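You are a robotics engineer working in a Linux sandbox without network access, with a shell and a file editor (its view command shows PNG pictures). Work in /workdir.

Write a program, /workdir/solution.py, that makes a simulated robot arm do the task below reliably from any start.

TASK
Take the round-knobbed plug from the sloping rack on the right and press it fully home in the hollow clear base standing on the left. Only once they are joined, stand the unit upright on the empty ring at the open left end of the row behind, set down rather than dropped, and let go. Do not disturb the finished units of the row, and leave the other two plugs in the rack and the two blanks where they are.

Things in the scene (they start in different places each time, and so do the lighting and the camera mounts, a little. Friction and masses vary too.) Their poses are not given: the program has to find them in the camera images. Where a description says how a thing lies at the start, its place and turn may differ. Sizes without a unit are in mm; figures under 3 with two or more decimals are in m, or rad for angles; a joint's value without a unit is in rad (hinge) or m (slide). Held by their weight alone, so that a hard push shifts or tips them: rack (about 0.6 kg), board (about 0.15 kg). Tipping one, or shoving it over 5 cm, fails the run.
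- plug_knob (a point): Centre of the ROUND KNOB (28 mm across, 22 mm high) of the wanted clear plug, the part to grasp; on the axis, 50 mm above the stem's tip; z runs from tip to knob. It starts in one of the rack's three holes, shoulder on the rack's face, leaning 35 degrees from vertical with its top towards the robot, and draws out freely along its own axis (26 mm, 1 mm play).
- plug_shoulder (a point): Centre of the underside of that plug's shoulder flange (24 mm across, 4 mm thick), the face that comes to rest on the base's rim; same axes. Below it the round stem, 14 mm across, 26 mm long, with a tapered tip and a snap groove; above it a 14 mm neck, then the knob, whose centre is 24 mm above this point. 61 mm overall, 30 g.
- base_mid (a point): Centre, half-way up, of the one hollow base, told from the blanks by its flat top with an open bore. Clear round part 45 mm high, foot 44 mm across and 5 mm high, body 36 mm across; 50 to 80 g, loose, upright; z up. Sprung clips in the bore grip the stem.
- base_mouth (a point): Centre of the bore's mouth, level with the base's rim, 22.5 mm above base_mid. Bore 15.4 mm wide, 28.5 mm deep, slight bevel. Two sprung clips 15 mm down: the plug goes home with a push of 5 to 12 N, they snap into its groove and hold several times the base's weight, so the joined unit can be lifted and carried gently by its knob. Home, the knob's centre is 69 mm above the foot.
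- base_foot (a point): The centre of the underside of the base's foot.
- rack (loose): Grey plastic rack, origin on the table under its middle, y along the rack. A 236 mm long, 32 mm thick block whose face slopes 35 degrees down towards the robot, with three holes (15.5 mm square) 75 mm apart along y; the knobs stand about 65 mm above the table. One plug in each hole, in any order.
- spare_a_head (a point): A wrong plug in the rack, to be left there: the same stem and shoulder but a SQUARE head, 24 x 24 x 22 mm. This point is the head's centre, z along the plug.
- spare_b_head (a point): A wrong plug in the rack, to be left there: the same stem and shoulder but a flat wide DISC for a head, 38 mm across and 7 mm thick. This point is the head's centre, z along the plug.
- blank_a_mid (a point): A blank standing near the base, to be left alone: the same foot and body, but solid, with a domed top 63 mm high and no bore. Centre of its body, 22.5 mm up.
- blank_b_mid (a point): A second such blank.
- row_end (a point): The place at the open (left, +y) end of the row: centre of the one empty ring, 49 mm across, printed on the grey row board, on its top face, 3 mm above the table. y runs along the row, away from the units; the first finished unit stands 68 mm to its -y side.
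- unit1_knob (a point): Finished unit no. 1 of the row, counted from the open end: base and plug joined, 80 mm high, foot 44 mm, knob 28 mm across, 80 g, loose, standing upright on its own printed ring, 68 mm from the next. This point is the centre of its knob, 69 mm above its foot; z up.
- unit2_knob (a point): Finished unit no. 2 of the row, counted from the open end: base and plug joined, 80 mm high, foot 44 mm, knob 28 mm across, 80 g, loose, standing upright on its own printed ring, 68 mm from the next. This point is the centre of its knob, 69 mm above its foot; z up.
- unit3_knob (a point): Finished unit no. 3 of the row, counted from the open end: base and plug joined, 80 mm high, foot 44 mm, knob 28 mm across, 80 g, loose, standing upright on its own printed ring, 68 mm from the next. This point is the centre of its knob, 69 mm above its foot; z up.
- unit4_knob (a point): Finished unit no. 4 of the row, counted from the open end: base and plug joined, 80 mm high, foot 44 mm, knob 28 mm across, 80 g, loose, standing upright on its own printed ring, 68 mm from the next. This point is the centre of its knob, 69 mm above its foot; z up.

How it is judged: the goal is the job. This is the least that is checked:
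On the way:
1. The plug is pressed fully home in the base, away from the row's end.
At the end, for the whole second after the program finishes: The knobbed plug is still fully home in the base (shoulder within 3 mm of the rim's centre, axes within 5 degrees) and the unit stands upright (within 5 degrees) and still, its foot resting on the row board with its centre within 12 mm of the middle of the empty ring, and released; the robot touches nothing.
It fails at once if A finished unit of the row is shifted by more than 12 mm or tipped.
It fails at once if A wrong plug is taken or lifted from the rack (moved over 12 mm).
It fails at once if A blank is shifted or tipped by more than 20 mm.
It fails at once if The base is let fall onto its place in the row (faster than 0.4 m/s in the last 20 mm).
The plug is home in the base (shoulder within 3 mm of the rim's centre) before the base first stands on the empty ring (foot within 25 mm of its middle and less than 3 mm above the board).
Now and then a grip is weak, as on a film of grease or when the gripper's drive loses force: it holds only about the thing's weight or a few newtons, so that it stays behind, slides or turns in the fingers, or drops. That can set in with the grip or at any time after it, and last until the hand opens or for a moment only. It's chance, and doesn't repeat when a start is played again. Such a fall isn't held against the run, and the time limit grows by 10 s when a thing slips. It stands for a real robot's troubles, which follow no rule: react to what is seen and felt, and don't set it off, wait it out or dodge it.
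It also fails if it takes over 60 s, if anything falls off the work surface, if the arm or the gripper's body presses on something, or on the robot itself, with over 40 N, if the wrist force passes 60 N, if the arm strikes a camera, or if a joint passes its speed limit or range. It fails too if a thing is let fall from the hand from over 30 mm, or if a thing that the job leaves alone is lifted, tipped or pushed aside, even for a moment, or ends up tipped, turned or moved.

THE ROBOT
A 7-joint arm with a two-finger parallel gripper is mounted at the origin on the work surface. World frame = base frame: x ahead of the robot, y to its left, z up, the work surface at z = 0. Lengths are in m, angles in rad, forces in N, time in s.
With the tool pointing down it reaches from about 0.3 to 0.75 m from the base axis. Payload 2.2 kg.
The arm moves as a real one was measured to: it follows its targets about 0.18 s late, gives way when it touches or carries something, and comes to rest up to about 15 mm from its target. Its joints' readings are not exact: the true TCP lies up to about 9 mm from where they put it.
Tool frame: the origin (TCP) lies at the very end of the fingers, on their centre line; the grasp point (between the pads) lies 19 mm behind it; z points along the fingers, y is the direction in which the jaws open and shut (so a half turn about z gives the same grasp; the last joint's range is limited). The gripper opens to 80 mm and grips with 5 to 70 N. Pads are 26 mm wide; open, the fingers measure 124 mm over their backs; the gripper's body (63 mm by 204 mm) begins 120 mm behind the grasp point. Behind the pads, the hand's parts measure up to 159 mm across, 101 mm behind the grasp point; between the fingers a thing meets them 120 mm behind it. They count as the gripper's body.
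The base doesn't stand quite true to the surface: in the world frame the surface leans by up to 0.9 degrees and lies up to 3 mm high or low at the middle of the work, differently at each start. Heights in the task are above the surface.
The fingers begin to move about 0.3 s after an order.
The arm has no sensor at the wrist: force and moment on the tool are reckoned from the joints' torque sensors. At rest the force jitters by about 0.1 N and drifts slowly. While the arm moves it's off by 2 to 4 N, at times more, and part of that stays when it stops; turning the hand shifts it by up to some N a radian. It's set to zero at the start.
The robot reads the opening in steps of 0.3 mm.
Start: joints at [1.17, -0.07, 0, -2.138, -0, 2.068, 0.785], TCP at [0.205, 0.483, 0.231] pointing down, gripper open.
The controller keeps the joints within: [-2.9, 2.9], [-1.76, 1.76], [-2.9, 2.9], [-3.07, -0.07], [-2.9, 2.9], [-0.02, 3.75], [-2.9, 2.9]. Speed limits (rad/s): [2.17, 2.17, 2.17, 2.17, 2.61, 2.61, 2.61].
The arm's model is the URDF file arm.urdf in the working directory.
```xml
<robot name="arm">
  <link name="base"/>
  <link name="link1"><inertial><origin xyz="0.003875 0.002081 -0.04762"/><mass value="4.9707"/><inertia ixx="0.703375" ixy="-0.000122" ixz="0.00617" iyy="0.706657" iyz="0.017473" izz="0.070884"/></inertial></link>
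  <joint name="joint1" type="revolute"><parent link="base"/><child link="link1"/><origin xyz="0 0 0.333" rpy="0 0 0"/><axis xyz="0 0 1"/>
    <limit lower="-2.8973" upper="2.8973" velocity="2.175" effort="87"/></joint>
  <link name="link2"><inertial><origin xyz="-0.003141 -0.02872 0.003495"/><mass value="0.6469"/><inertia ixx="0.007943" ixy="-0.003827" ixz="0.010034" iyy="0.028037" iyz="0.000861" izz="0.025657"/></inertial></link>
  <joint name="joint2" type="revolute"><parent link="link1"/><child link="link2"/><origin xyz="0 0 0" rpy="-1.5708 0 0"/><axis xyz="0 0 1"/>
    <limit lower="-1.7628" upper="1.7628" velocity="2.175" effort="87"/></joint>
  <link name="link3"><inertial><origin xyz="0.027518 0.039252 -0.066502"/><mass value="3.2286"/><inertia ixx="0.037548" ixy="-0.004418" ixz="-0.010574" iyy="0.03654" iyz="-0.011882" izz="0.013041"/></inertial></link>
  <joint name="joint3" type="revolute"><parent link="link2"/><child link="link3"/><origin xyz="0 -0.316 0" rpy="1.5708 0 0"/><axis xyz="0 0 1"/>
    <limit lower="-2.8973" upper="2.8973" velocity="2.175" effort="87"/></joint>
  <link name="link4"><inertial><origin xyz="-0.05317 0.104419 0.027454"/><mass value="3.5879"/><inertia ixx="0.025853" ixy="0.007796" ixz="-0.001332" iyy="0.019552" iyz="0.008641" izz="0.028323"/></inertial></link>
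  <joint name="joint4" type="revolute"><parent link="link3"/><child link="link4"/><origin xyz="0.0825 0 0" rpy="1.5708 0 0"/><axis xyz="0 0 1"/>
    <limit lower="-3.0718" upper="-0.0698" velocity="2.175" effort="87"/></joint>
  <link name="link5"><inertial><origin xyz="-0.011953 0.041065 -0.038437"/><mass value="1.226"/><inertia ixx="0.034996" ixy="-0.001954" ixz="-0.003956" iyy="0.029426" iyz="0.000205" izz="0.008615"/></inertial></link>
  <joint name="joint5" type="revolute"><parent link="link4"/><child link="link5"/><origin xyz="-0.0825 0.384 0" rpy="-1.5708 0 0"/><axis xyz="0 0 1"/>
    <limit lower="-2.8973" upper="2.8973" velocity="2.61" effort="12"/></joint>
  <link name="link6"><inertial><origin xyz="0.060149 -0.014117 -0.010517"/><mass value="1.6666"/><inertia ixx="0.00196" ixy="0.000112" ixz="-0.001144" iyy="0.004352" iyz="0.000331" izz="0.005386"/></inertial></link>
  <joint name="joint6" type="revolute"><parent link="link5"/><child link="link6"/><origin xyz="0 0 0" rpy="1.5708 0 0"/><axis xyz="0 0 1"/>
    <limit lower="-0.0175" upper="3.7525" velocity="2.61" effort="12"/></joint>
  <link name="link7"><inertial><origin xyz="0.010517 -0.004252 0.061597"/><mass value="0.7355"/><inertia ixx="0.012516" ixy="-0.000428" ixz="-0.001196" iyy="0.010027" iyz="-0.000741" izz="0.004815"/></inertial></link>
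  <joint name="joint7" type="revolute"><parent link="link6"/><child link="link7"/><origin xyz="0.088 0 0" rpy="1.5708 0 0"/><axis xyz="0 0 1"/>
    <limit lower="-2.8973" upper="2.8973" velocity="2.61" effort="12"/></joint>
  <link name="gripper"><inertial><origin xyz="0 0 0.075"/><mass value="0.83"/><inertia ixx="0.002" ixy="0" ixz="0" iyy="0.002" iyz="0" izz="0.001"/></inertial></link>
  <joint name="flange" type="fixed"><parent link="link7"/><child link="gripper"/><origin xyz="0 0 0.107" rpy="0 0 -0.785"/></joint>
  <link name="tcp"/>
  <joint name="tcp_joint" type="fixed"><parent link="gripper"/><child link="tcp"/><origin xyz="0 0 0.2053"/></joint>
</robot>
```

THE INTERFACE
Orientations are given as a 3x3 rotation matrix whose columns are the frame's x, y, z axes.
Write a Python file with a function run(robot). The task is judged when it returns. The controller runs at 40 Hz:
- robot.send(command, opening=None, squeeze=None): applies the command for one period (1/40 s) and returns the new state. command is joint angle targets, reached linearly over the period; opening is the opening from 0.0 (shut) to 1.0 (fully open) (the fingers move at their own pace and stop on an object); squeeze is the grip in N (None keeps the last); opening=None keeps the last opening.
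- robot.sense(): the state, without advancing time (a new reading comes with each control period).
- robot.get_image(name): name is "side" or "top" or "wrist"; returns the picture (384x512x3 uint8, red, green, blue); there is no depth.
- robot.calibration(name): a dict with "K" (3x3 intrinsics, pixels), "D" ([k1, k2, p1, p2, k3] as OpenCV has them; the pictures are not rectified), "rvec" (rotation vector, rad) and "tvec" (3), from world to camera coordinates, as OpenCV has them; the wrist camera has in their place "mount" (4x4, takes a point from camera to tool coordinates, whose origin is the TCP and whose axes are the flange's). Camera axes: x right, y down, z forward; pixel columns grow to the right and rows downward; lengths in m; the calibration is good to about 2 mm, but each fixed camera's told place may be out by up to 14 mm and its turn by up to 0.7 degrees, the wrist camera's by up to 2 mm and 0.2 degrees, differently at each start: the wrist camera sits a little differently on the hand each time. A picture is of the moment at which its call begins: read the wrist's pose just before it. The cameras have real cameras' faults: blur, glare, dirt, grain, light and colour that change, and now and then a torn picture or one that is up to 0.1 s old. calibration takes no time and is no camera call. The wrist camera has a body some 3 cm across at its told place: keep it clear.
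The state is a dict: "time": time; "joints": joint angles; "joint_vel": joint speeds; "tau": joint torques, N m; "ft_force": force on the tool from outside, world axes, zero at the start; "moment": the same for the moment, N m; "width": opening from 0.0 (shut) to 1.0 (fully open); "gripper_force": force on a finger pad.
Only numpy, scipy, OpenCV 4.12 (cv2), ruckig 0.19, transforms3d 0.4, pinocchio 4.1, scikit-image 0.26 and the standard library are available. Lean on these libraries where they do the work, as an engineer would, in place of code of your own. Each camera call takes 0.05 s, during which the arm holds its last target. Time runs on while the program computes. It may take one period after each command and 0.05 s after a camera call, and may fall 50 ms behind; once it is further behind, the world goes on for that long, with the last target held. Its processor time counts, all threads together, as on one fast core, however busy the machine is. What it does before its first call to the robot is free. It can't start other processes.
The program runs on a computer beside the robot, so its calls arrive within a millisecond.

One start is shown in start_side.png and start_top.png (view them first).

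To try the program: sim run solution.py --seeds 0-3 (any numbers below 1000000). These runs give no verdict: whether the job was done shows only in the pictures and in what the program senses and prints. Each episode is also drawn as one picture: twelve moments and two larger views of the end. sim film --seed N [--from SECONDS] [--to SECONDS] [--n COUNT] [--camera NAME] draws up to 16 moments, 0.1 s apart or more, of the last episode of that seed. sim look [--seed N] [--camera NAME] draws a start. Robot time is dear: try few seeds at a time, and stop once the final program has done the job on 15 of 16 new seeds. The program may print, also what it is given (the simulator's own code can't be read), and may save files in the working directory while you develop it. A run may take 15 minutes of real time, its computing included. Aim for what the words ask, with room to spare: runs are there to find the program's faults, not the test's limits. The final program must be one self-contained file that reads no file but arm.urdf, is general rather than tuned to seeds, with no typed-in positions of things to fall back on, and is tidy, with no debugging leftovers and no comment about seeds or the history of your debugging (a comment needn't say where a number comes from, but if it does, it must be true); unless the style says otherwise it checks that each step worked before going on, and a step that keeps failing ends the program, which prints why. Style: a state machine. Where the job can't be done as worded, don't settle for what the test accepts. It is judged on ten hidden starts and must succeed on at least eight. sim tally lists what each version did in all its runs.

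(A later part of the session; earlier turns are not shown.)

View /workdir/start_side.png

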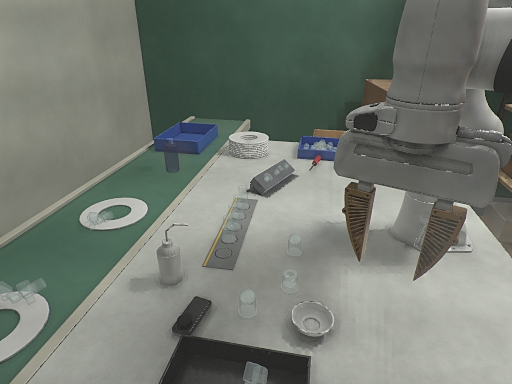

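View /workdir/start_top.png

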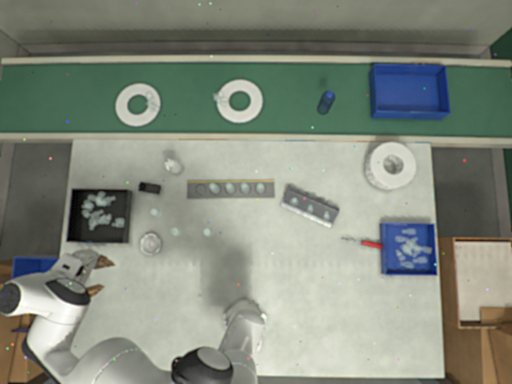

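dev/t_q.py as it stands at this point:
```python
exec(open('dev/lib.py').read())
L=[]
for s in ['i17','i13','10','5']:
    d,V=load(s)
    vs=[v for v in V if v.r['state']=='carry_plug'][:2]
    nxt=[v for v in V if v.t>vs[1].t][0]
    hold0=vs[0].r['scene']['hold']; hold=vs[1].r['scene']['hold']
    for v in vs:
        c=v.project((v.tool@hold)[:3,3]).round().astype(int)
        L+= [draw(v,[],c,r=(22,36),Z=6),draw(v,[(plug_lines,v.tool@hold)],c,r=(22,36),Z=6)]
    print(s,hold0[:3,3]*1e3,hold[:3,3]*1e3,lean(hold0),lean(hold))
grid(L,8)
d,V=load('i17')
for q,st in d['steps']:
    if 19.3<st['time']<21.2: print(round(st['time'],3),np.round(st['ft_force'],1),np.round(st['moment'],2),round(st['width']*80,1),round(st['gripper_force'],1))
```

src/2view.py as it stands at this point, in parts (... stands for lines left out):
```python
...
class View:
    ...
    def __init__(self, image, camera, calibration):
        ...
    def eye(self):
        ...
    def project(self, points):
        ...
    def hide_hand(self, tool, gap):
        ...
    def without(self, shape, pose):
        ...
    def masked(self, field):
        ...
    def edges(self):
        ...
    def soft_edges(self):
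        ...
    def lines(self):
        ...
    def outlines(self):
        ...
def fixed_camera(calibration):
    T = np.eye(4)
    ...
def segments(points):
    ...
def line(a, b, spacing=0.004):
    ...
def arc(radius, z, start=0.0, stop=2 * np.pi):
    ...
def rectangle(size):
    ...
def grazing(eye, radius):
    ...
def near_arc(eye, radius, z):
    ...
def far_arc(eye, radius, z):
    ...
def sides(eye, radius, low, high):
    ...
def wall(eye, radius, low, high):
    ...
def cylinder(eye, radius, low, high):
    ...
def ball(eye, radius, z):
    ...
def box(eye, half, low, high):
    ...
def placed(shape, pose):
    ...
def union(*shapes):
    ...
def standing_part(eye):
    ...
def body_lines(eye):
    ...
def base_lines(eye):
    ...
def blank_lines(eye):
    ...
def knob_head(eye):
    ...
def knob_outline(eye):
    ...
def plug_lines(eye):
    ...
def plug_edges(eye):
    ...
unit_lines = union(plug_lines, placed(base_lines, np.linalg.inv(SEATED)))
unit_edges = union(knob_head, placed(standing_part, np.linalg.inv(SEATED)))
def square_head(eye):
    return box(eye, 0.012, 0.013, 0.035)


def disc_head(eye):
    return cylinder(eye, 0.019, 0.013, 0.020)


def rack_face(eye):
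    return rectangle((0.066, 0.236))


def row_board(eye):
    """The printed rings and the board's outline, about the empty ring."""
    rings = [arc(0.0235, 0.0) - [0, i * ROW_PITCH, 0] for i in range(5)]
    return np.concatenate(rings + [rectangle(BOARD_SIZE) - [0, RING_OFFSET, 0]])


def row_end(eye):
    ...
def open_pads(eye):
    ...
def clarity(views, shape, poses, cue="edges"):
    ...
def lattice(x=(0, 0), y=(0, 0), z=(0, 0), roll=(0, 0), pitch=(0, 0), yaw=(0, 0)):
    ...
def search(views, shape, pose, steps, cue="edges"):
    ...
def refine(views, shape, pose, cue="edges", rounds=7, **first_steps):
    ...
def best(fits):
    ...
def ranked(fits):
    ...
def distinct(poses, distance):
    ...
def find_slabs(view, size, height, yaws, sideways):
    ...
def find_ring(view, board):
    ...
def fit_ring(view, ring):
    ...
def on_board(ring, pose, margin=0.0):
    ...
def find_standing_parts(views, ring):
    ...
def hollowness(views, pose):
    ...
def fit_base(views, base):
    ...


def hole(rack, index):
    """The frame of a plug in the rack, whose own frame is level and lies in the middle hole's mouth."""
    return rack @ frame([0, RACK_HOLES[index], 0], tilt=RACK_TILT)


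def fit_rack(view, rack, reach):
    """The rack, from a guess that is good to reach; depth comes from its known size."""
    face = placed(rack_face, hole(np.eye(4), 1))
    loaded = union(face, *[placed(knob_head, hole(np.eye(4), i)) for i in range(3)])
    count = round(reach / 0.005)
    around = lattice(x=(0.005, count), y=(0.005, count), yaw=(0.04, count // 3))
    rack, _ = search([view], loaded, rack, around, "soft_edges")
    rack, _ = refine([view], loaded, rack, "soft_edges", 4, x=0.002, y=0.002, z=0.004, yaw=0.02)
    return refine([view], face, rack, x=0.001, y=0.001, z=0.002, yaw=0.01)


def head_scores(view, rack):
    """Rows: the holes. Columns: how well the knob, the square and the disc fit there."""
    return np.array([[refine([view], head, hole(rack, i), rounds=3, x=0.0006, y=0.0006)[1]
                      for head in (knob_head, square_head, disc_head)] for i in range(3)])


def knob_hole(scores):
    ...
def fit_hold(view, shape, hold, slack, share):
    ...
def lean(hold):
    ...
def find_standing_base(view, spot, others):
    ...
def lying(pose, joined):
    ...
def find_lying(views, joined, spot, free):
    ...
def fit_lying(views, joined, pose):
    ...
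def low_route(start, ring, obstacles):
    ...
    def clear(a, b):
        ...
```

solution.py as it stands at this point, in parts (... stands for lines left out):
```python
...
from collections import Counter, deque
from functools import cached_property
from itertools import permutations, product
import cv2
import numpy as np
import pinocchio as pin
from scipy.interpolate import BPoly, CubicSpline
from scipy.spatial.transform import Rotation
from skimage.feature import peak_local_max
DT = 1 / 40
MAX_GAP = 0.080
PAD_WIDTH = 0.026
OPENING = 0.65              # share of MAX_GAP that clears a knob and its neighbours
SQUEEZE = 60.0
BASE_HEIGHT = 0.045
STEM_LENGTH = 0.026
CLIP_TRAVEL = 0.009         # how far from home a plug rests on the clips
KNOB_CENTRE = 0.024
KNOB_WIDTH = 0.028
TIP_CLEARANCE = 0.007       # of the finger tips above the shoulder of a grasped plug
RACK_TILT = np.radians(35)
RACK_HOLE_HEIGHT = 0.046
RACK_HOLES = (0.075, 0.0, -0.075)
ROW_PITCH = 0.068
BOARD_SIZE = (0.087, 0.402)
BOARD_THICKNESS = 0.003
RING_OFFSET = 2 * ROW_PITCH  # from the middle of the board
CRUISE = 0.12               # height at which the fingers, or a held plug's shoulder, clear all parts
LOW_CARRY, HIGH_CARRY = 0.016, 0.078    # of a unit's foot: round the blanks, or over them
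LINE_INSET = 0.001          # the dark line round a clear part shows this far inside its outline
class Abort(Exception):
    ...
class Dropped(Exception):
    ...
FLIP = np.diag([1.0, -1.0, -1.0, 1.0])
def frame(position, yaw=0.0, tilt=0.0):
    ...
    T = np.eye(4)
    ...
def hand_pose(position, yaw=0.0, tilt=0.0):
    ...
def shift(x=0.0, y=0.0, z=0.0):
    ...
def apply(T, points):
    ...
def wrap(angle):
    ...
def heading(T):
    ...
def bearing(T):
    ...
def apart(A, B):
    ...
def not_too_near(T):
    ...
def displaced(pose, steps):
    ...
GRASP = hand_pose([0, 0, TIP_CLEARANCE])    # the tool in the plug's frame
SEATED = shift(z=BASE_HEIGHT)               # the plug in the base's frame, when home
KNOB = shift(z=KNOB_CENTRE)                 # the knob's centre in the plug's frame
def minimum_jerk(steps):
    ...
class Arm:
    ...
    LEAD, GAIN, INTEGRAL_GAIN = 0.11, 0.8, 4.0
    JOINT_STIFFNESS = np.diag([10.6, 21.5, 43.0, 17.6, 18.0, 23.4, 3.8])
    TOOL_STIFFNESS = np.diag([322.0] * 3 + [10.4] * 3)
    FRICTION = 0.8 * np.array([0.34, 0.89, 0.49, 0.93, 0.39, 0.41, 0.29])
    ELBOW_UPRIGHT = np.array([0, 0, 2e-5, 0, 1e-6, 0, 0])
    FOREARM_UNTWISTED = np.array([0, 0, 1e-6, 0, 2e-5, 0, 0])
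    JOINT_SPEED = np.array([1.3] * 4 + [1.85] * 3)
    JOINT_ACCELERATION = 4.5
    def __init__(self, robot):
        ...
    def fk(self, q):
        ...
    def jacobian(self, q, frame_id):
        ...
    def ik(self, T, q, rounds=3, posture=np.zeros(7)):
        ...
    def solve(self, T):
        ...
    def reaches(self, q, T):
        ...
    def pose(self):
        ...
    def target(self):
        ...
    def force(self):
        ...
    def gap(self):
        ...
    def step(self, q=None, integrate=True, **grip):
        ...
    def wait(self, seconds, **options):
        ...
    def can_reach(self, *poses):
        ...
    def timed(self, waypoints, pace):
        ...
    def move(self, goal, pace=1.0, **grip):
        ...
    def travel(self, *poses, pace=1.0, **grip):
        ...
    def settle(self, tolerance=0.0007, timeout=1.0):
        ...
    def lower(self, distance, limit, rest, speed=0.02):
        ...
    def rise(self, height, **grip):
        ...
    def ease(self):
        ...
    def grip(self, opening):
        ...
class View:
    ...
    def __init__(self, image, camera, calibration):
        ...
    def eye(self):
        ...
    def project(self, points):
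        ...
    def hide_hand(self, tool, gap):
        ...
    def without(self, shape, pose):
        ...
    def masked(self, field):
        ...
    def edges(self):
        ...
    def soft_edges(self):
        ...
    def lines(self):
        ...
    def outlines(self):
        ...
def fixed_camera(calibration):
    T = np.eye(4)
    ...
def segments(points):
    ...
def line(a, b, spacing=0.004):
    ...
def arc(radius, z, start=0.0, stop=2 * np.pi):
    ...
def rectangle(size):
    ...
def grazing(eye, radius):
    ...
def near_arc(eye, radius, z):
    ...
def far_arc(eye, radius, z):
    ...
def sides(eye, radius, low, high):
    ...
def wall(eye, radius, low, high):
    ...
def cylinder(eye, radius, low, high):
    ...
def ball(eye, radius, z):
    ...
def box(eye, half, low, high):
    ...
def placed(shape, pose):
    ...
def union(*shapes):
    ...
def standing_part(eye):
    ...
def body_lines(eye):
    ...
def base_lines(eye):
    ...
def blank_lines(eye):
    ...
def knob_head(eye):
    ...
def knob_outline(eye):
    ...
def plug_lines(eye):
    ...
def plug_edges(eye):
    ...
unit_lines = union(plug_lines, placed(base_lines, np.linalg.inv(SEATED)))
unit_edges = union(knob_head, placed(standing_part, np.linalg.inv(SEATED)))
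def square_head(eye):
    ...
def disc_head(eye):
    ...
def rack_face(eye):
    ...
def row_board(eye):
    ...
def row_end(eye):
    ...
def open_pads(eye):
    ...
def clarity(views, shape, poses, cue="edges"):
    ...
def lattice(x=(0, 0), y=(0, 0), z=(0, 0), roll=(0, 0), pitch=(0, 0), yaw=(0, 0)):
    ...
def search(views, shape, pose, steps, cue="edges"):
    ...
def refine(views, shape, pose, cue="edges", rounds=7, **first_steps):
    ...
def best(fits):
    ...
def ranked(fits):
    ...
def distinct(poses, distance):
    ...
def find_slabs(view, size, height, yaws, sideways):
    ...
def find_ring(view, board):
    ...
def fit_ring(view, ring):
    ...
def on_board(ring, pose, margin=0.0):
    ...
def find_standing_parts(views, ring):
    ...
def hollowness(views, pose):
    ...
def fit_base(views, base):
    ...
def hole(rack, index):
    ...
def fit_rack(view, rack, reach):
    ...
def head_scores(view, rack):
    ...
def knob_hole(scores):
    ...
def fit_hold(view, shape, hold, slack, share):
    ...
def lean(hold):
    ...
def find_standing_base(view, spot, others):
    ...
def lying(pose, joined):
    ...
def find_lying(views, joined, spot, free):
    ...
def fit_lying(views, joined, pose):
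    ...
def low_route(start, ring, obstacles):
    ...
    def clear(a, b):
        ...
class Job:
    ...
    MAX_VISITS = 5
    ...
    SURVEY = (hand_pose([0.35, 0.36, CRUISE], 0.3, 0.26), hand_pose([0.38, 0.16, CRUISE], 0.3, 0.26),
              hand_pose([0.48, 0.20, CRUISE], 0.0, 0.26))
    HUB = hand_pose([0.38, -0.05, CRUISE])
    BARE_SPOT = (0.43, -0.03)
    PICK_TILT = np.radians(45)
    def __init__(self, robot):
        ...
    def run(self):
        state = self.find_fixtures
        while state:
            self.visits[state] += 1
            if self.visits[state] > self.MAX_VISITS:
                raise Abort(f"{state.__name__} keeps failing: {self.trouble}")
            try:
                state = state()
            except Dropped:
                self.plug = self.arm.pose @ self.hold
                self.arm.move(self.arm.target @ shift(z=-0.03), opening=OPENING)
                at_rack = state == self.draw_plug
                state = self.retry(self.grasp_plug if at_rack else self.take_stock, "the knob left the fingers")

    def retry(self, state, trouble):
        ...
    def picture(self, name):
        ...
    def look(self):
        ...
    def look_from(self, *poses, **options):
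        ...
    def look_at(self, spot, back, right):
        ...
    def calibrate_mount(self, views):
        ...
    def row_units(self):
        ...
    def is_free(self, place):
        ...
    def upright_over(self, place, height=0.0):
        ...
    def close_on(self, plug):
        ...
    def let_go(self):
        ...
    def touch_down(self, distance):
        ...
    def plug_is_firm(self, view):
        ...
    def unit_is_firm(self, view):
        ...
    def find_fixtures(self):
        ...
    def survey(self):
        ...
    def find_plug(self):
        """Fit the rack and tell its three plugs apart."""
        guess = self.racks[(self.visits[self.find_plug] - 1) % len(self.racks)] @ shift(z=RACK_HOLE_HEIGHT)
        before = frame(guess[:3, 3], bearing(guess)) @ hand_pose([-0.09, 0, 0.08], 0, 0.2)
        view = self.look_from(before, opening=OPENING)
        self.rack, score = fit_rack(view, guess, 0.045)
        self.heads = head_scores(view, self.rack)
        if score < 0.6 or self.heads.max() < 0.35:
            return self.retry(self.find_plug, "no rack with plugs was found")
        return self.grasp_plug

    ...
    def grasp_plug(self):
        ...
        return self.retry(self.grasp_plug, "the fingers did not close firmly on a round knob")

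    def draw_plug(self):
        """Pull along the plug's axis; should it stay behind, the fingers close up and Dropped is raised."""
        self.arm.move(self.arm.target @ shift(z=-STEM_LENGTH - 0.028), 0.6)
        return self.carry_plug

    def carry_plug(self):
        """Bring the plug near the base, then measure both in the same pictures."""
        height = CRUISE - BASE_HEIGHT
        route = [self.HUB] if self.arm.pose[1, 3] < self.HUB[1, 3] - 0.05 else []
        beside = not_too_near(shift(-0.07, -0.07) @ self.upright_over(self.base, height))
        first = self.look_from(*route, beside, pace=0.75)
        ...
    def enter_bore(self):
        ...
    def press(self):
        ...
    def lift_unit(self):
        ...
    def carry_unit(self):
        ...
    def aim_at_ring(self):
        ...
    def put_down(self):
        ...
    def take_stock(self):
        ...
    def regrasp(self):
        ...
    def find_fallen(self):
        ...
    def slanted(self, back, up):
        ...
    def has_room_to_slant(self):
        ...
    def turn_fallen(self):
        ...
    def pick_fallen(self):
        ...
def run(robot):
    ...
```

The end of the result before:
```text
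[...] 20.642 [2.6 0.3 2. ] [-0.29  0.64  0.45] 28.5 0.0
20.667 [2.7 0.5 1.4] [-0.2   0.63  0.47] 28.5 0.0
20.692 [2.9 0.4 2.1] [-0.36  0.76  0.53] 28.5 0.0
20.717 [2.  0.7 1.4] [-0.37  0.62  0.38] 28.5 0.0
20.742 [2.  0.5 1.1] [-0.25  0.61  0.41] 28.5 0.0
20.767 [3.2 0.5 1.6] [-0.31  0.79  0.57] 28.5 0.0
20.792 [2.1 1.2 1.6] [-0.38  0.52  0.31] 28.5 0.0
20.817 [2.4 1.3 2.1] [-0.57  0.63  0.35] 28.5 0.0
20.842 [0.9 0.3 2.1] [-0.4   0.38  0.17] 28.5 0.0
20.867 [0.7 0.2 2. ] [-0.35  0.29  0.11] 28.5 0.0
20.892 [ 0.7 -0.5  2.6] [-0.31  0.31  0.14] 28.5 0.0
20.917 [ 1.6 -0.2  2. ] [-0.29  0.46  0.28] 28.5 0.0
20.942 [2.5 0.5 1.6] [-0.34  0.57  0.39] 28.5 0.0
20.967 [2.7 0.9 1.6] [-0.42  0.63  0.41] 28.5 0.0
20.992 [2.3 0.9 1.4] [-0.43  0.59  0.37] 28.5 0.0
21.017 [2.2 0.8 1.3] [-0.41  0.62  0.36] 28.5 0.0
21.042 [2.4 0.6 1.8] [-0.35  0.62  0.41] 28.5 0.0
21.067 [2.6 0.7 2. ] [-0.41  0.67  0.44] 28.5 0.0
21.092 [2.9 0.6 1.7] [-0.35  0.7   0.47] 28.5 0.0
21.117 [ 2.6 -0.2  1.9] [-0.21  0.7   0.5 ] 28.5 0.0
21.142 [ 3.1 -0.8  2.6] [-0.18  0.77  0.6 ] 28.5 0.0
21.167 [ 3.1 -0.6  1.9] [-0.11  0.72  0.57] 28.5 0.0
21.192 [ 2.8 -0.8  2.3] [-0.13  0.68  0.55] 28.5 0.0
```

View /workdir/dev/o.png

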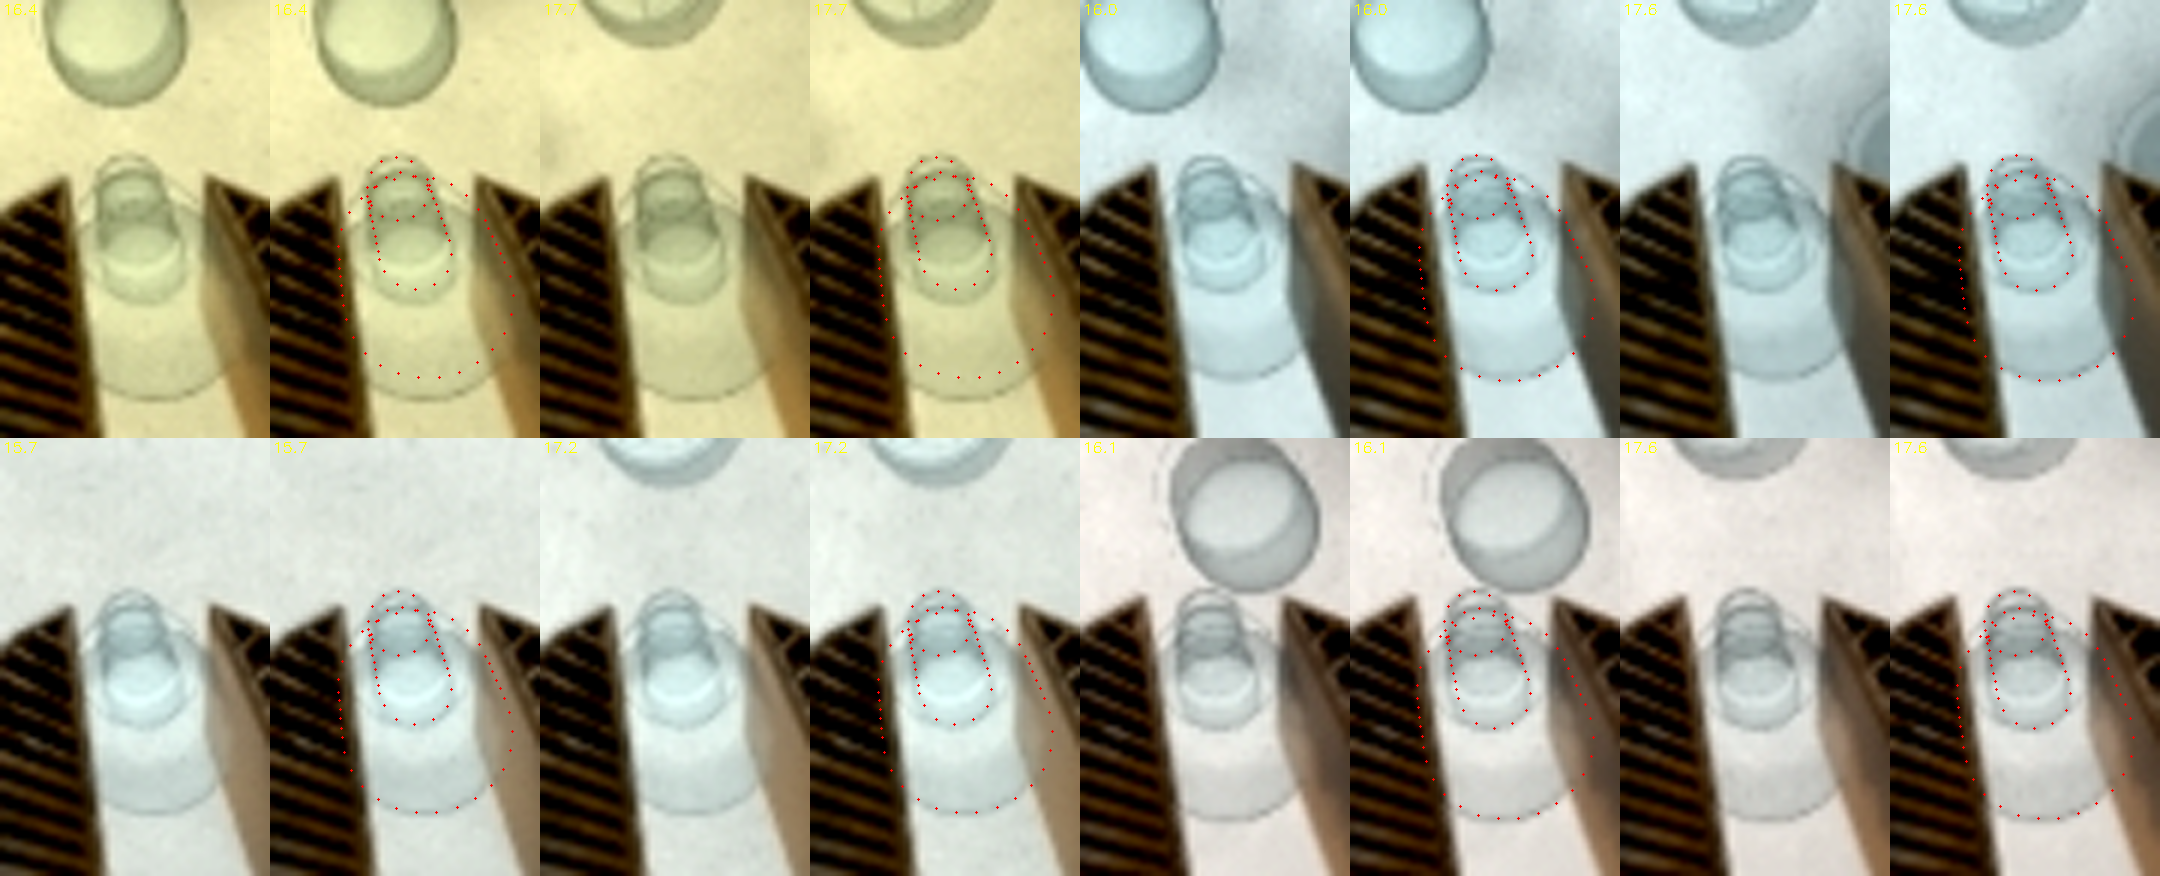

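```bash
cd /workdir && cat > dev/t_q.py <<'E'
exec(open('dev/lib.py').read())
L=[]
face = placed(rack_face, hole(np.eye(4), 1))
for s in ['i17','i16','i15','i14','i13','i12','i11','i9','10','9','5','4']:
    d,V=load(s)
    v1=[v for v in V if v.r['state']=='find_plug'][0]
    v2=[v for v in V if v.r['state']=='grasp_plug'][0]
    r1=v2.r['scene']['rack']; ring=v2.r['scene']['ring']
    r2,sc=fit_rack(v2,r1,0.015)
    # score profile along the line of sight
    los=(r2[:3,3]-v2.eye);los/=-los[2]
    prof=[refine([v2],face,shift(*(-los*dz))@r2,x=.001,y=.001,yaw=.005,rounds=5)[1] for dz in np.arange(-.012,.0121,.003)]
    print(s,'ringz %.1f'%(ring[2,3]*1e3),r1[:3,3]*1e3,(r2-r1)[:3,3]*1e3,round(sc,2),np.round(prof,2))
    if s in('i17','10'):
        for v,r in((v1,r1),(v2,r2)):
            L.append(draw(v,[(face,r)]+[(knob_head,hole(r,i)) for i in range(3)],v.project(r[:3,3]).round().astype(int),r=(170,80),Z=3))
grid(L,2)
E
OMP_NUM_THREADS=1 python3 dev/t_q.py
```

View /workdir/dev/o.png

```text
i17 ringz 7.5 [ 514.271 -446.505   46.978] [  5.729  -2.231 -13.346] 0.87 [0.64 0.78 0.83 0.86 0.87 0.84 0.83 0.78 0.7 ]
i16 ringz 9.8 [ 488.266 -301.802   52.588] [ 5.221  2.645 -0.534] 0.93 [0.77 0.87 0.89 0.89 0.93 0.89 0.74 0.64 0.56]
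i15 ringz 2.8 [ 532.725 -456.56    39.446] [4.487 4.439 0.92 ] 0.95 [0.73 0.81 0.86 0.9  0.95 0.9  0.72 0.62 0.5 ]
i14 ringz 6.7 [ 543.769 -411.893   48.31 ] [ 4.347  4.65  -0.099] 0.96 [0.78 0.85 0.9  0.9  0.96 0.91 0.76 0.64 0.51]
i13 ringz 4.4 [ 538.564 -311.615   48.   ] [3.464 4.868 0.354] 0.97 [0.67 0.77 0.83 0.92 0.97 0.91 0.83 0.72 0.61]
i12 ringz 8.3 [ 536.485 -284.317   50.596] [2.72  4.506 0.835] 0.99 [0.76 0.84 0.89 0.95 0.99 0.94 0.77 0.68 0.53]
i11 ringz 3.3 [ 505.298 -307.785   45.088] [4.567 4.129 0.039] 0.97 [0.68 0.78 0.84 0.92 0.97 0.92 0.8  0.72 0.6 ]
i9 ringz 3.0 [ 605.395 -357.552   49.644] [ 3.411  4.724 -0.909] 0.83 [0.53 0.65 0.73 0.77 0.83 0.79 0.74 0.66 0.59]
10 ringz 4.2 [ 589.127 -361.777   46.347] [4.759 4.287 0.67 ] 1.0 [0.79 0.88 0.94 0.97 1.   0.93 0.82 0.72 0.59]
9 ringz 2.5 [ 605.537 -357.238   49.162] [ 3.443  5.133 -0.746] 0.87 [0.53 0.64 0.72 0.78 0.87 0.83 0.79 0.73 0.59]
5 ringz 2.4 [ 550.294 -302.242   43.29 ] [ 4.708  4.75  -0.86 ] 0.92 [0.58 0.69 0.75 0.87 0.92 0.88 0.76 0.68 0.62]
4 ringz 3.9 [ 590.896 -313.118   48.971] [3.314 3.353 0.187] 0.92 [0.64 0.74 0.81 0.87 0.92 0.87 0.73 0.63 0.53]
```

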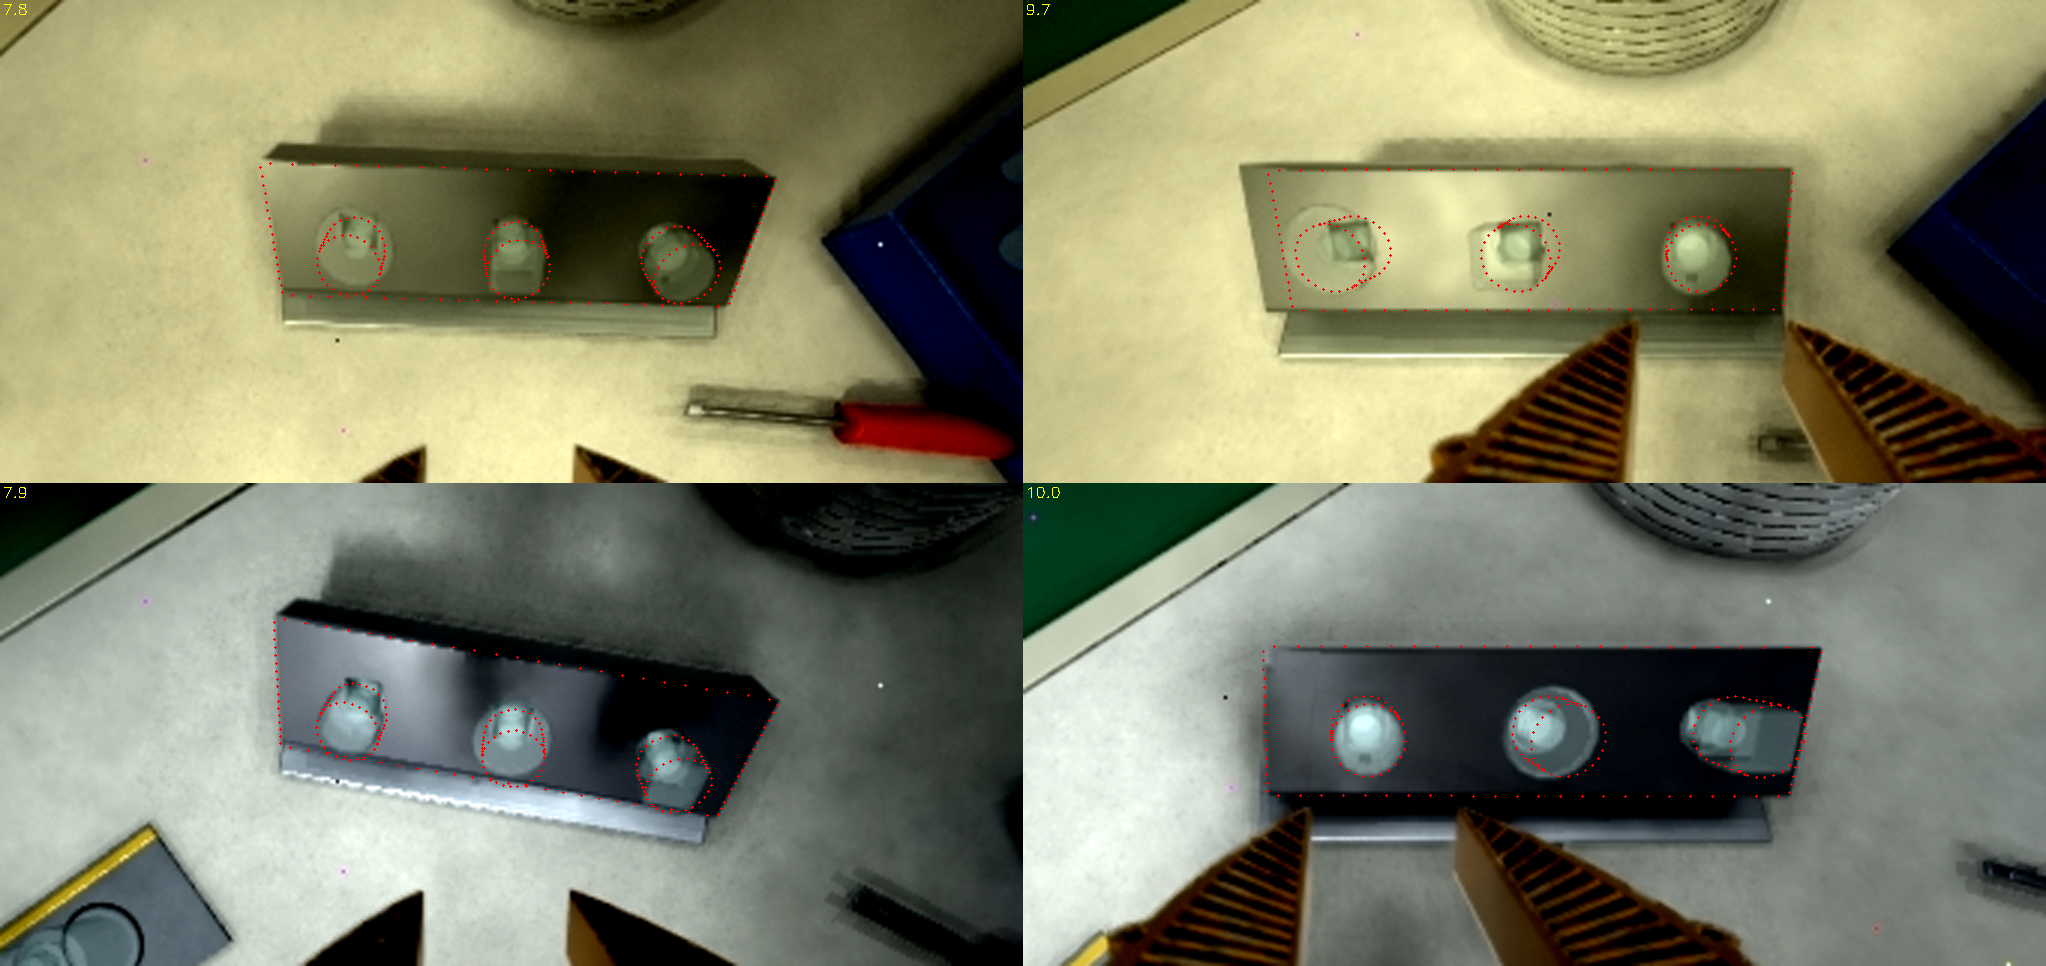

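```bash
cd /workdir && python3 - <<'E'
s=open('src/2view.py').read()
old=s[s.index('def fit_rack'):s.index('def head_scores')]
new='''def along_sight(view, pose, heights):
    """The pose slid along the line of sight so that it rises by each of heights."""
    sight = view.eye - pose[:3, 3]
    return [shift(*sight * height / sight[2]) @ pose for height in heights]


def fit_rack(view, rack, reach):
    """The rack, from a guess that is good to reach; depth comes from its known size."""
    face = placed(rack_face, hole(np.eye(4), 1))
    loaded = union(face, *[placed(knob_head, hole(np.eye(4), i)) for i in range(3)])
    count = round(reach / 0.005)
    around = lattice(x=(0.005, count), y=(0.005, count), yaw=(0.04, count // 3))
    rack, _ = search([view], loaded, rack, around, "soft_edges")
    rack, _ = refine([view], loaded, rack, "soft_edges", 4, x=0.002, y=0.002, yaw=0.02)
    rack, _ = best(search([view], face, pose, lattice(x=(0.001, 2), y=(0.001, 6), yaw=(0.01, 1)))
                   for pose in along_sight(view, rack, 0.003 * np.arange(-count - 1, count + 2)))
    return refine([view], face, rack, rounds=5, x=0.0005, y=0.0005, z=0.001, yaw=0.005)


'''
s=s.replace(old,new)
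s=s.replace('''def rack_face(eye):
    return rectangle((0.066, 0.236))
''','''def rack_face(eye):
    """The short ends count double, as they are what tells the rack's distance."""
    outline = rectangle((0.066, 0.236))
    return np.concatenate([outline, outline[outline[:, 0, 1] == outline[:, 1, 1]]])
''')
open('src/2view.py','w').write(s)
E
cat > dev/t_q.py <<'E'
exec(open('dev/lib.py').read())
print(len(rack_face(0)),len(rectangle((.066,.236))))
rng=np.random.default_rng(0)
for s in ['i17','i16','i15','i14','i13','i12','i11','i9','10','9','5','4']:
    d,V=load(s)
    v1=[v for v in V if v.r['state']=='find_plug'][0]
    v2=[v for v in V if v.r['state']=='grasp_plug'][0]
    r0=v2.r['scene']['rack']
    v1.edges;v1.soft_edges;v2.soft_edges
    out=[]
    for k in range(8):
        g=r0@frame([*rng.uniform(-.03,.03,2),0],rng.uniform(-.08,.08));g[2,3]=RACK_HOLE_HEIGHT+rng.uniform(-.012,.012)
        t=time.process_time();r1,s1=fit_rack(v1,g,.045);t1=time.process_time();r2,s2=fit_rack(v2,r1,.015);t2=time.process_time()
        out.append([*((r1-r0)[:3,3]*1e3),s1,*((r2-r0)[:3,3]*1e3),s2])
    out=np.array(out);print(s,out.mean(0).round(2),'ptp',np.ptp(out,axis=0).round(2),round(t1-t,2),round(t2-t1,2))
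E
OMP_NUM_THREADS=1 python3 dev/t_q.py
```

```bash
cd /workdir && cat > dev/t_r.py <<'E'
exec(open('dev/lib.py').read())
for s in ['i17','i16','i15','i14','i13','i12','i11','i9','10','9','5','4']:
    d,V=load(s)
    vs=[v for v in V if v.r['state']=='carry_plug'][:2]
    hold=vs[0].r['scene']['hold']
    for v in vs[:1]:
        P=v.tool@hold
        o=[search([v],plug_lines,P@shift(z=dz),lattice(x=(.0004,25),y=(.0004,4)),'outlines') for dz in np.arange(-.009,.0121,.003)]
        print(s,np.round([b for a,b in o],2),np.round([(np.linalg.inv(P)@a)[0,3]*1e3 for a,b in o],1))
E
OMP_NUM_THREADS=1 python3 dev/t_r.py
```

```text
116 82
i17 [ 0.22  0.05 -0.43  0.9   4.37  4.17 -1.12  0.97] ptp [0.68 0.23 1.02 0.02 0.19 0.08 0.26 0.  ] 0.17 0.05
i16 [0.16 1.   1.74 0.82 4.97 2.99 0.25 0.92] ptp [ 1.22  8.69 13.49  0.01  0.57  0.22  0.68  0.01] 0.19 0.07
i15 [ 3.38  0.23 11.96  0.78 -4.18  3.83 12.79  0.86] ptp [11.81 13.14 30.57  0.28 28.7   3.9  34.4   0.49] 0.18 0.06
i14 [-0.08  0.4   0.33  0.96  4.02  4.54  0.64  0.99] ptp [0.55 0.36 0.21 0.01 0.1  0.16 0.19 0.  ] 0.23 0.07
i13 [0.05 0.03 0.01 0.98 3.49 4.91 0.43 1.  ] ptp [0.14 0.2  0.21 0.   0.1  0.09 0.2  0.  ] 0.16 0.05
i12 [-0.22  0.38  1.26  0.82  2.56  4.62  1.03  1.  ] ptp [0.23 0.4  0.9  0.   0.12 0.17 0.25 0.  ] 0.24 0.06
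i11 [-0.03 -0.06  0.13  0.88  4.53  4.12  0.2   1.  ] ptp [0.14 0.17 0.28 0.   0.18 0.07 0.24 0.  ] 0.24 0.06
i9 [ 0.2   0.23 -0.2   0.91  3.4   5.05 -0.72  0.83] ptp [0.08 0.2  0.3  0.   0.11 0.19 0.29 0.  ] 0.25 0.06
10 [-0.01  0.01 -0.11  0.93  4.79  4.47  0.96  0.99] ptp [0.19 0.16 0.51 0.   0.06 0.25 0.29 0.  ] 0.19 0.05
9 [-0.05  0.05  0.12  0.9   3.34  5.15 -0.31  0.86] ptp [0.13 0.26 0.26 0.   0.1  0.2  0.34 0.  ] 0.17 0.05
5 [ 0.09  0.   -0.38  0.96  4.66  4.9  -0.79  0.95] ptp [0.13 0.14 0.27 0.   0.04 0.28 0.27 0.  ] 0.19 0.06
4 [-0.04 -0.1  -0.01  0.97  3.23  3.55  0.61  0.94] ptp [0.17 0.18 0.38 0.   0.17 0.17 0.24 0.  ] 0.18 0.06
```

```text
i17 [0.28 0.29 0.3  0.3  0.32 0.33 0.34 0.36] [-0.8  0.   1.2  2.   2.8  4.   4.8  5.6]
i16 [0.21 0.26 0.3  0.28 0.28 0.23 0.23 0.23] [-9.6 -8.  -2.4  1.6  6.8 10.   3.6  9.6]
i15 [0.23 0.26 0.29 0.3  0.31 0.3  0.28 0.26] [-4.4 -2.8 -1.2  0.4  1.6  2.8  4.   5.2]
i14 [0.27 0.29 0.32 0.35 0.36 0.34 0.31 0.28] [-3.2 -2.  -1.2 -0.   1.2  2.4  4.   4.8]
i13 [0.33 0.35 0.36 0.34 0.33 0.31 0.29 0.27] [-5.2 -3.6 -2.4 -0.8  0.4  1.6  2.8  4. ]
i12 [0.25 0.25 0.25 0.26 0.25 0.26 0.26 0.28] [-2.8 -1.6 -0.8  0.4  1.6  2.4  3.6  4.4]
i11 [0.19 0.16 0.16 0.13 0.13 0.11 0.11 0.1 ] [-0.4  5.6  7.2 10.   6.  10.  -8.  -2.4]
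i9 [0.26 0.31 0.34 0.34 0.31 0.3  0.29 0.25] [-4.8 -3.6 -2.  -0.8  0.8  1.6  2.8  4. ]
10 [0.3  0.33 0.34 0.34 0.32 0.29 0.28 0.26] [-4.  -2.4 -0.8  0.4  2.   2.8  4.   5.2]
9 [0.24 0.28 0.31 0.33 0.32 0.29 0.26 0.25] [-3.6 -3.2 -2.  -0.4  1.2  2.4  3.2  4.4]
5 [0.22 0.25 0.28 0.3  0.33 0.31 0.29 0.26] [-4.  -3.2 -2.4 -1.2  0.   1.6  2.8  3.6]
4 [0.22 0.21 0.22 0.23 0.24 0.27 0.28 0.25] [-2.4 -1.2 -0.4  0.   0.8  2.   3.6  4.8]
```

```bash
cd /workdir && cat > dev/t_r.py <<'E'
exec(open('dev/lib.py').read())
rng=np.random.default_rng(0);L=[]
face = placed(rack_face, hole(np.eye(4), 1))
loaded = union(face, *[placed(knob_head, hole(np.eye(4), i)) for i in range(3)])
for s in ['i15','i16']:
    d,V=load(s)
    v1=[v for v in V if v.r['state']=='find_plug'][0]
    v2=[v for v in V if v.r['state']=='grasp_plug'][0]
    r0=v2.r['scene']['rack'];o=[]
    for k in range(12):
        g=r0@frame([*rng.uniform(-.03,.03,2),0],rng.uniform(-.08,.08));g[2,3]=RACK_HOLE_HEIGHT+rng.uniform(-.012,.012)
        r1,s1=fit_rack(v1,g,.045);o.append((r1,s1));print(s,round(g[2,3]*1e3),(r1-r0)[:3,3]*1e3,round(s1,2),clarity([v1],loaded,r1),clarity([v1],loaded,r0),clarity([v1],face,r0))
    r=max(o,key=lambda f:abs(f[0][2,3]-r0[2,3]))[0]
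    for p in(r0,r):L.append(draw(v1,[(loaded,p)],v1.project(r0[:3,3]).round().astype(int),r=(140,70),Z=3))
grid(L,2)
E
OMP_NUM_THREADS=1 python3 dev/t_r.py
```

View /workdir/dev/o.png

```text
i15 34 [-0.019  0.219  0.638] 0.96 [0.707] [0.709] [0.96]
i15 52 [ 7.167 -4.626  7.062] 0.68 [0.522] [0.709] [0.96]
i15 34 [0.083 0.165 0.38 ] 0.96 [0.71] [0.709] [0.96]
i15 38 [-0.073  0.261  0.77 ] 0.96 [0.705] [0.709] [0.96]
i15 44 [-0.003  0.279  0.596] 0.96 [0.706] [0.709] [0.96]
i15 50 [ 8.224  8.191 25.037] 0.68 [0.488] [0.709] [0.96]
i15 58 [-3.785 -5.35  31.094] 0.68 [0.45] [0.709] [0.96]
i15 43 [0.028 0.169 0.335] 0.96 [0.708] [0.709] [0.96]
i15 41 [0.056 0.19  0.447] 0.96 [0.709] [0.709] [0.96]
i15 43 [0.117 0.211 0.454] 0.96 [0.71] [0.709] [0.96]
i15 42 [0.02  0.161 0.664] 0.96 [0.709] [0.709] [0.96]
i15 49 [ 2.886 -0.12   0.738] 0.7 [0.618] [0.709] [0.96]
i16 40 [-0.026 -0.091  0.157] 0.82 [0.585] [0.585] [0.823]
i16 38 [ 0.051 -0.155  0.019] 0.82 [0.586] [0.585] [0.823]
i16 35 [-0.046 -0.083  0.214] 0.82 [0.586] [0.585] [0.823]
i16 48 [ 1.177  8.53  13.413] 0.83 [0.526] [0.585] [0.823]
i16 57 [ 1.187  8.53  13.68 ] 0.83 [0.527] [0.585] [0.823]
i16 56 [ 1.239  8.669 13.664] 0.83 [0.526] [0.585] [0.823]
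i16 44 [ 0.021 -0.139  0.17 ] 0.82 [0.585] [0.585] [0.823]
i16 45 [-0.102  0.056  0.153] 0.82 [0.585] [0.585] [0.823]
i16 53 [ 1.225  8.676 13.761] 0.83 [0.526] [0.585] [0.823]
i16 56 [ 1.233  8.833 14.031] 0.83 [0.524] [0.585] [0.823]
i16 57 [ 1.209  8.944 14.239] 0.83 [0.523] [0.585] [0.823]
i16 57 [ 1.175  8.612 13.728] 0.83 [0.526] [0.585] [0.823]
```

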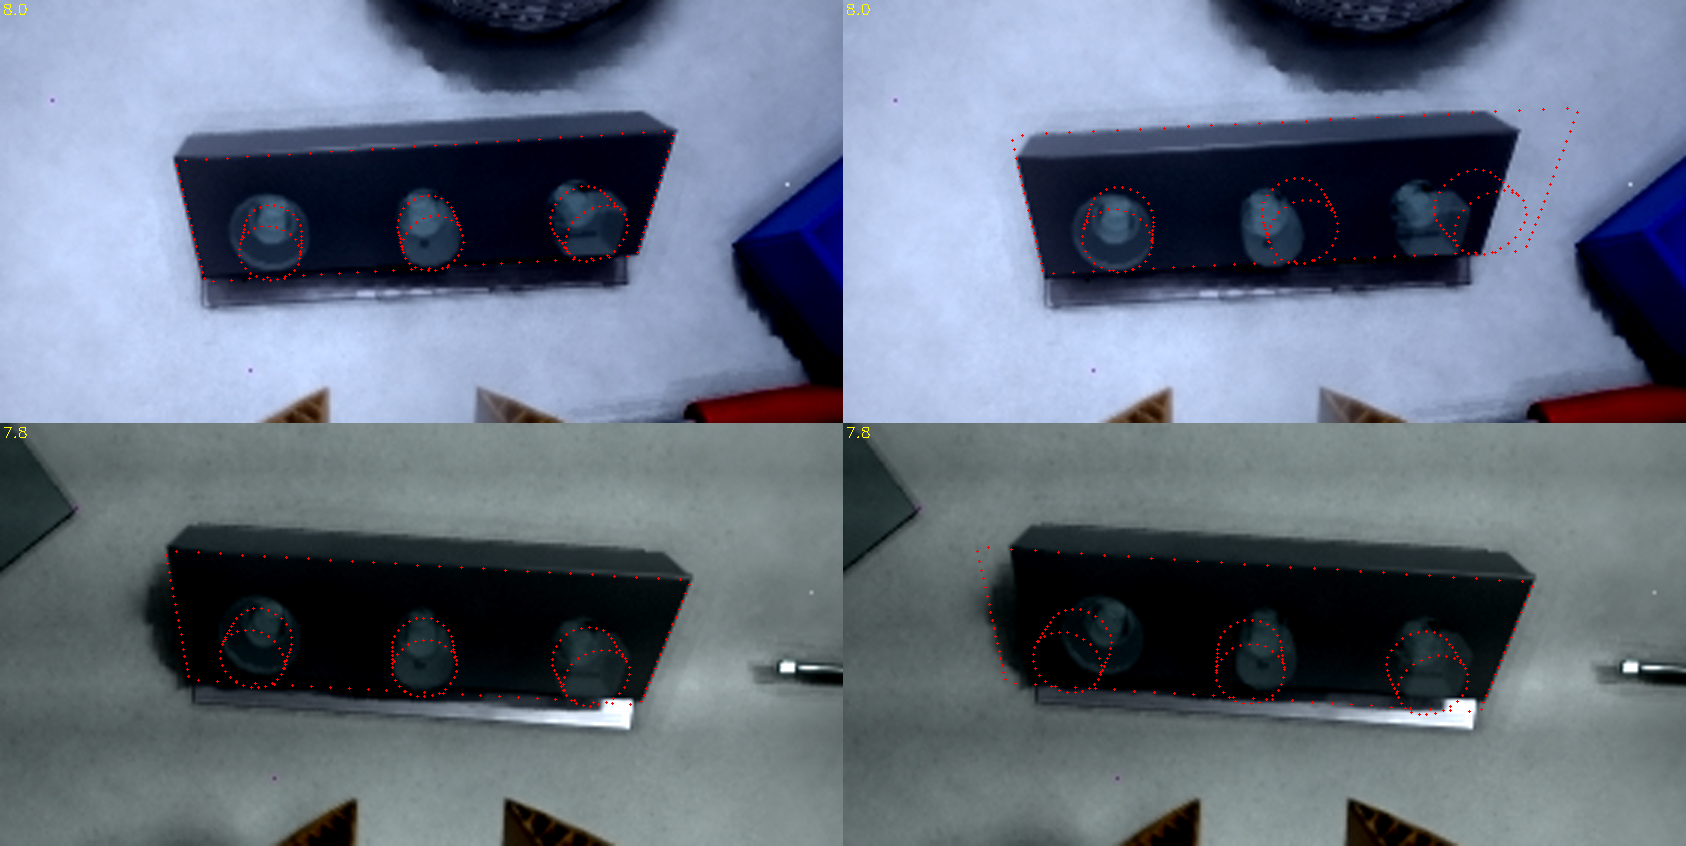

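```bash
cd /workdir && python3 - <<'E'
s=open('src/2view.py').read()
old=s[s.index('def fit_rack'):s.index('def head_scores')]
new='''def fit_rack(view, rack, reach):
    """The rack, from a guess that is good to reach; depth comes from its known size."""
    face = placed(rack_face, hole(np.eye(4), 1))
    loaded = union(face, *[placed(knob_head, hole(np.eye(4), i)) for i in range(3)])
    count = round(reach / 0.005)
    around = lattice(x=(0.005, count), y=(0.005, count), yaw=(0.04, count // 3))
    rack, _ = search([view], loaded, rack, around, "soft_edges")
    rack, _ = refine([view], loaded, rack, "soft_edges", 4, x=0.002, y=0.002, yaw=0.02)
    around = lattice(x=(0.0015, 5), y=(0.0015, 5), yaw=(0.012, 1))
    rack, _ = best(search([view], loaded, pose, around)
                   for pose in along_sight(view, rack, 0.003 * np.linspace(-2, 2, count + 1 | 1) * count / 3))
    return refine([view], face, rack, rounds=5, x=0.0007, y=0.0007, z=0.0015, yaw=0.006)


'''.replace("0.003 * np.linspace(-2, 2, count + 1 | 1) * count / 3","np.arange(-0.4 * reach, 0.41 * reach, 0.003)")
s=s.replace(old,new)
open('src/2view.py','w').write(s)
E
sed -i 's/range(8)/range(14)/' dev/t_q.py; OMP_NUM_THREADS=1 python3 dev/t_q.py
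```

```text
116 82
i17 [ 0.2   0.12 -0.44  0.91  4.36  4.18 -1.07  0.97] ptp [0.62 0.29 0.85 0.01 0.28 0.15 0.37 0.  ] 0.35 0.14
i16 [ 0.06 -0.07  0.05  0.82  5.04  2.97  0.19  0.92] ptp [0.44 0.33 0.52 0.   0.18 0.25 0.49 0.  ] 0.34 0.13
i15 [0.1  0.27 0.53 0.95 4.2  4.65 1.4  0.99] ptp [0.77 0.61 1.42 0.1  0.39 0.18 0.4  0.  ] 0.25 0.08
i14 [-0.09  0.4   0.37  0.96  4.04  4.56  0.61  0.99] ptp [0.71 0.61 0.49 0.01 0.17 0.26 0.4  0.  ] 0.36 0.13
i13 [0.05 0.05 0.01 0.98 3.5  4.88 0.35 1.  ] ptp [0.19 0.3  0.48 0.   0.28 0.15 0.39 0.  ] 0.33 0.12
i12 [-0.2   0.39  1.19  0.82  2.56  4.62  1.06  1.  ] ptp [0.18 0.43 1.04 0.   0.22 0.22 0.41 0.  ] 0.28 0.09
i11 [-0.04 -0.06  0.13  0.88  4.54  4.13  0.13  1.  ] ptp [0.18 0.2  0.41 0.   0.24 0.25 0.32 0.  ] 0.36 0.09
i9 [ 0.19  0.21 -0.15  0.91  3.42  5.   -0.72  0.83] ptp [0.14 0.29 0.55 0.   0.18 0.19 0.56 0.  ] 0.37 0.15
10 [-0.02  0.02 -0.11  0.93  4.8   4.44  0.91  0.99] ptp [0.18 0.23 0.45 0.   0.11 0.35 0.41 0.  ] 0.27 0.08
9 [-0.06  0.04  0.08  0.9   3.34  5.22 -0.3   0.86] ptp [0.2  0.33 0.5  0.   0.21 0.13 0.32 0.  ] 0.28 0.09
5 [ 0.09 -0.04 -0.41  0.96  4.66  4.98 -0.74  0.95] ptp [0.21 0.18 0.42 0.   0.15 0.27 0.45 0.  ] 0.33 0.11
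4 [-0.06 -0.1  -0.04  0.97  3.26  3.51  0.61  0.94] ptp [0.13 0.22 0.51 0.   0.19 0.33 0.43 0.  ] 0.38 0.11
```

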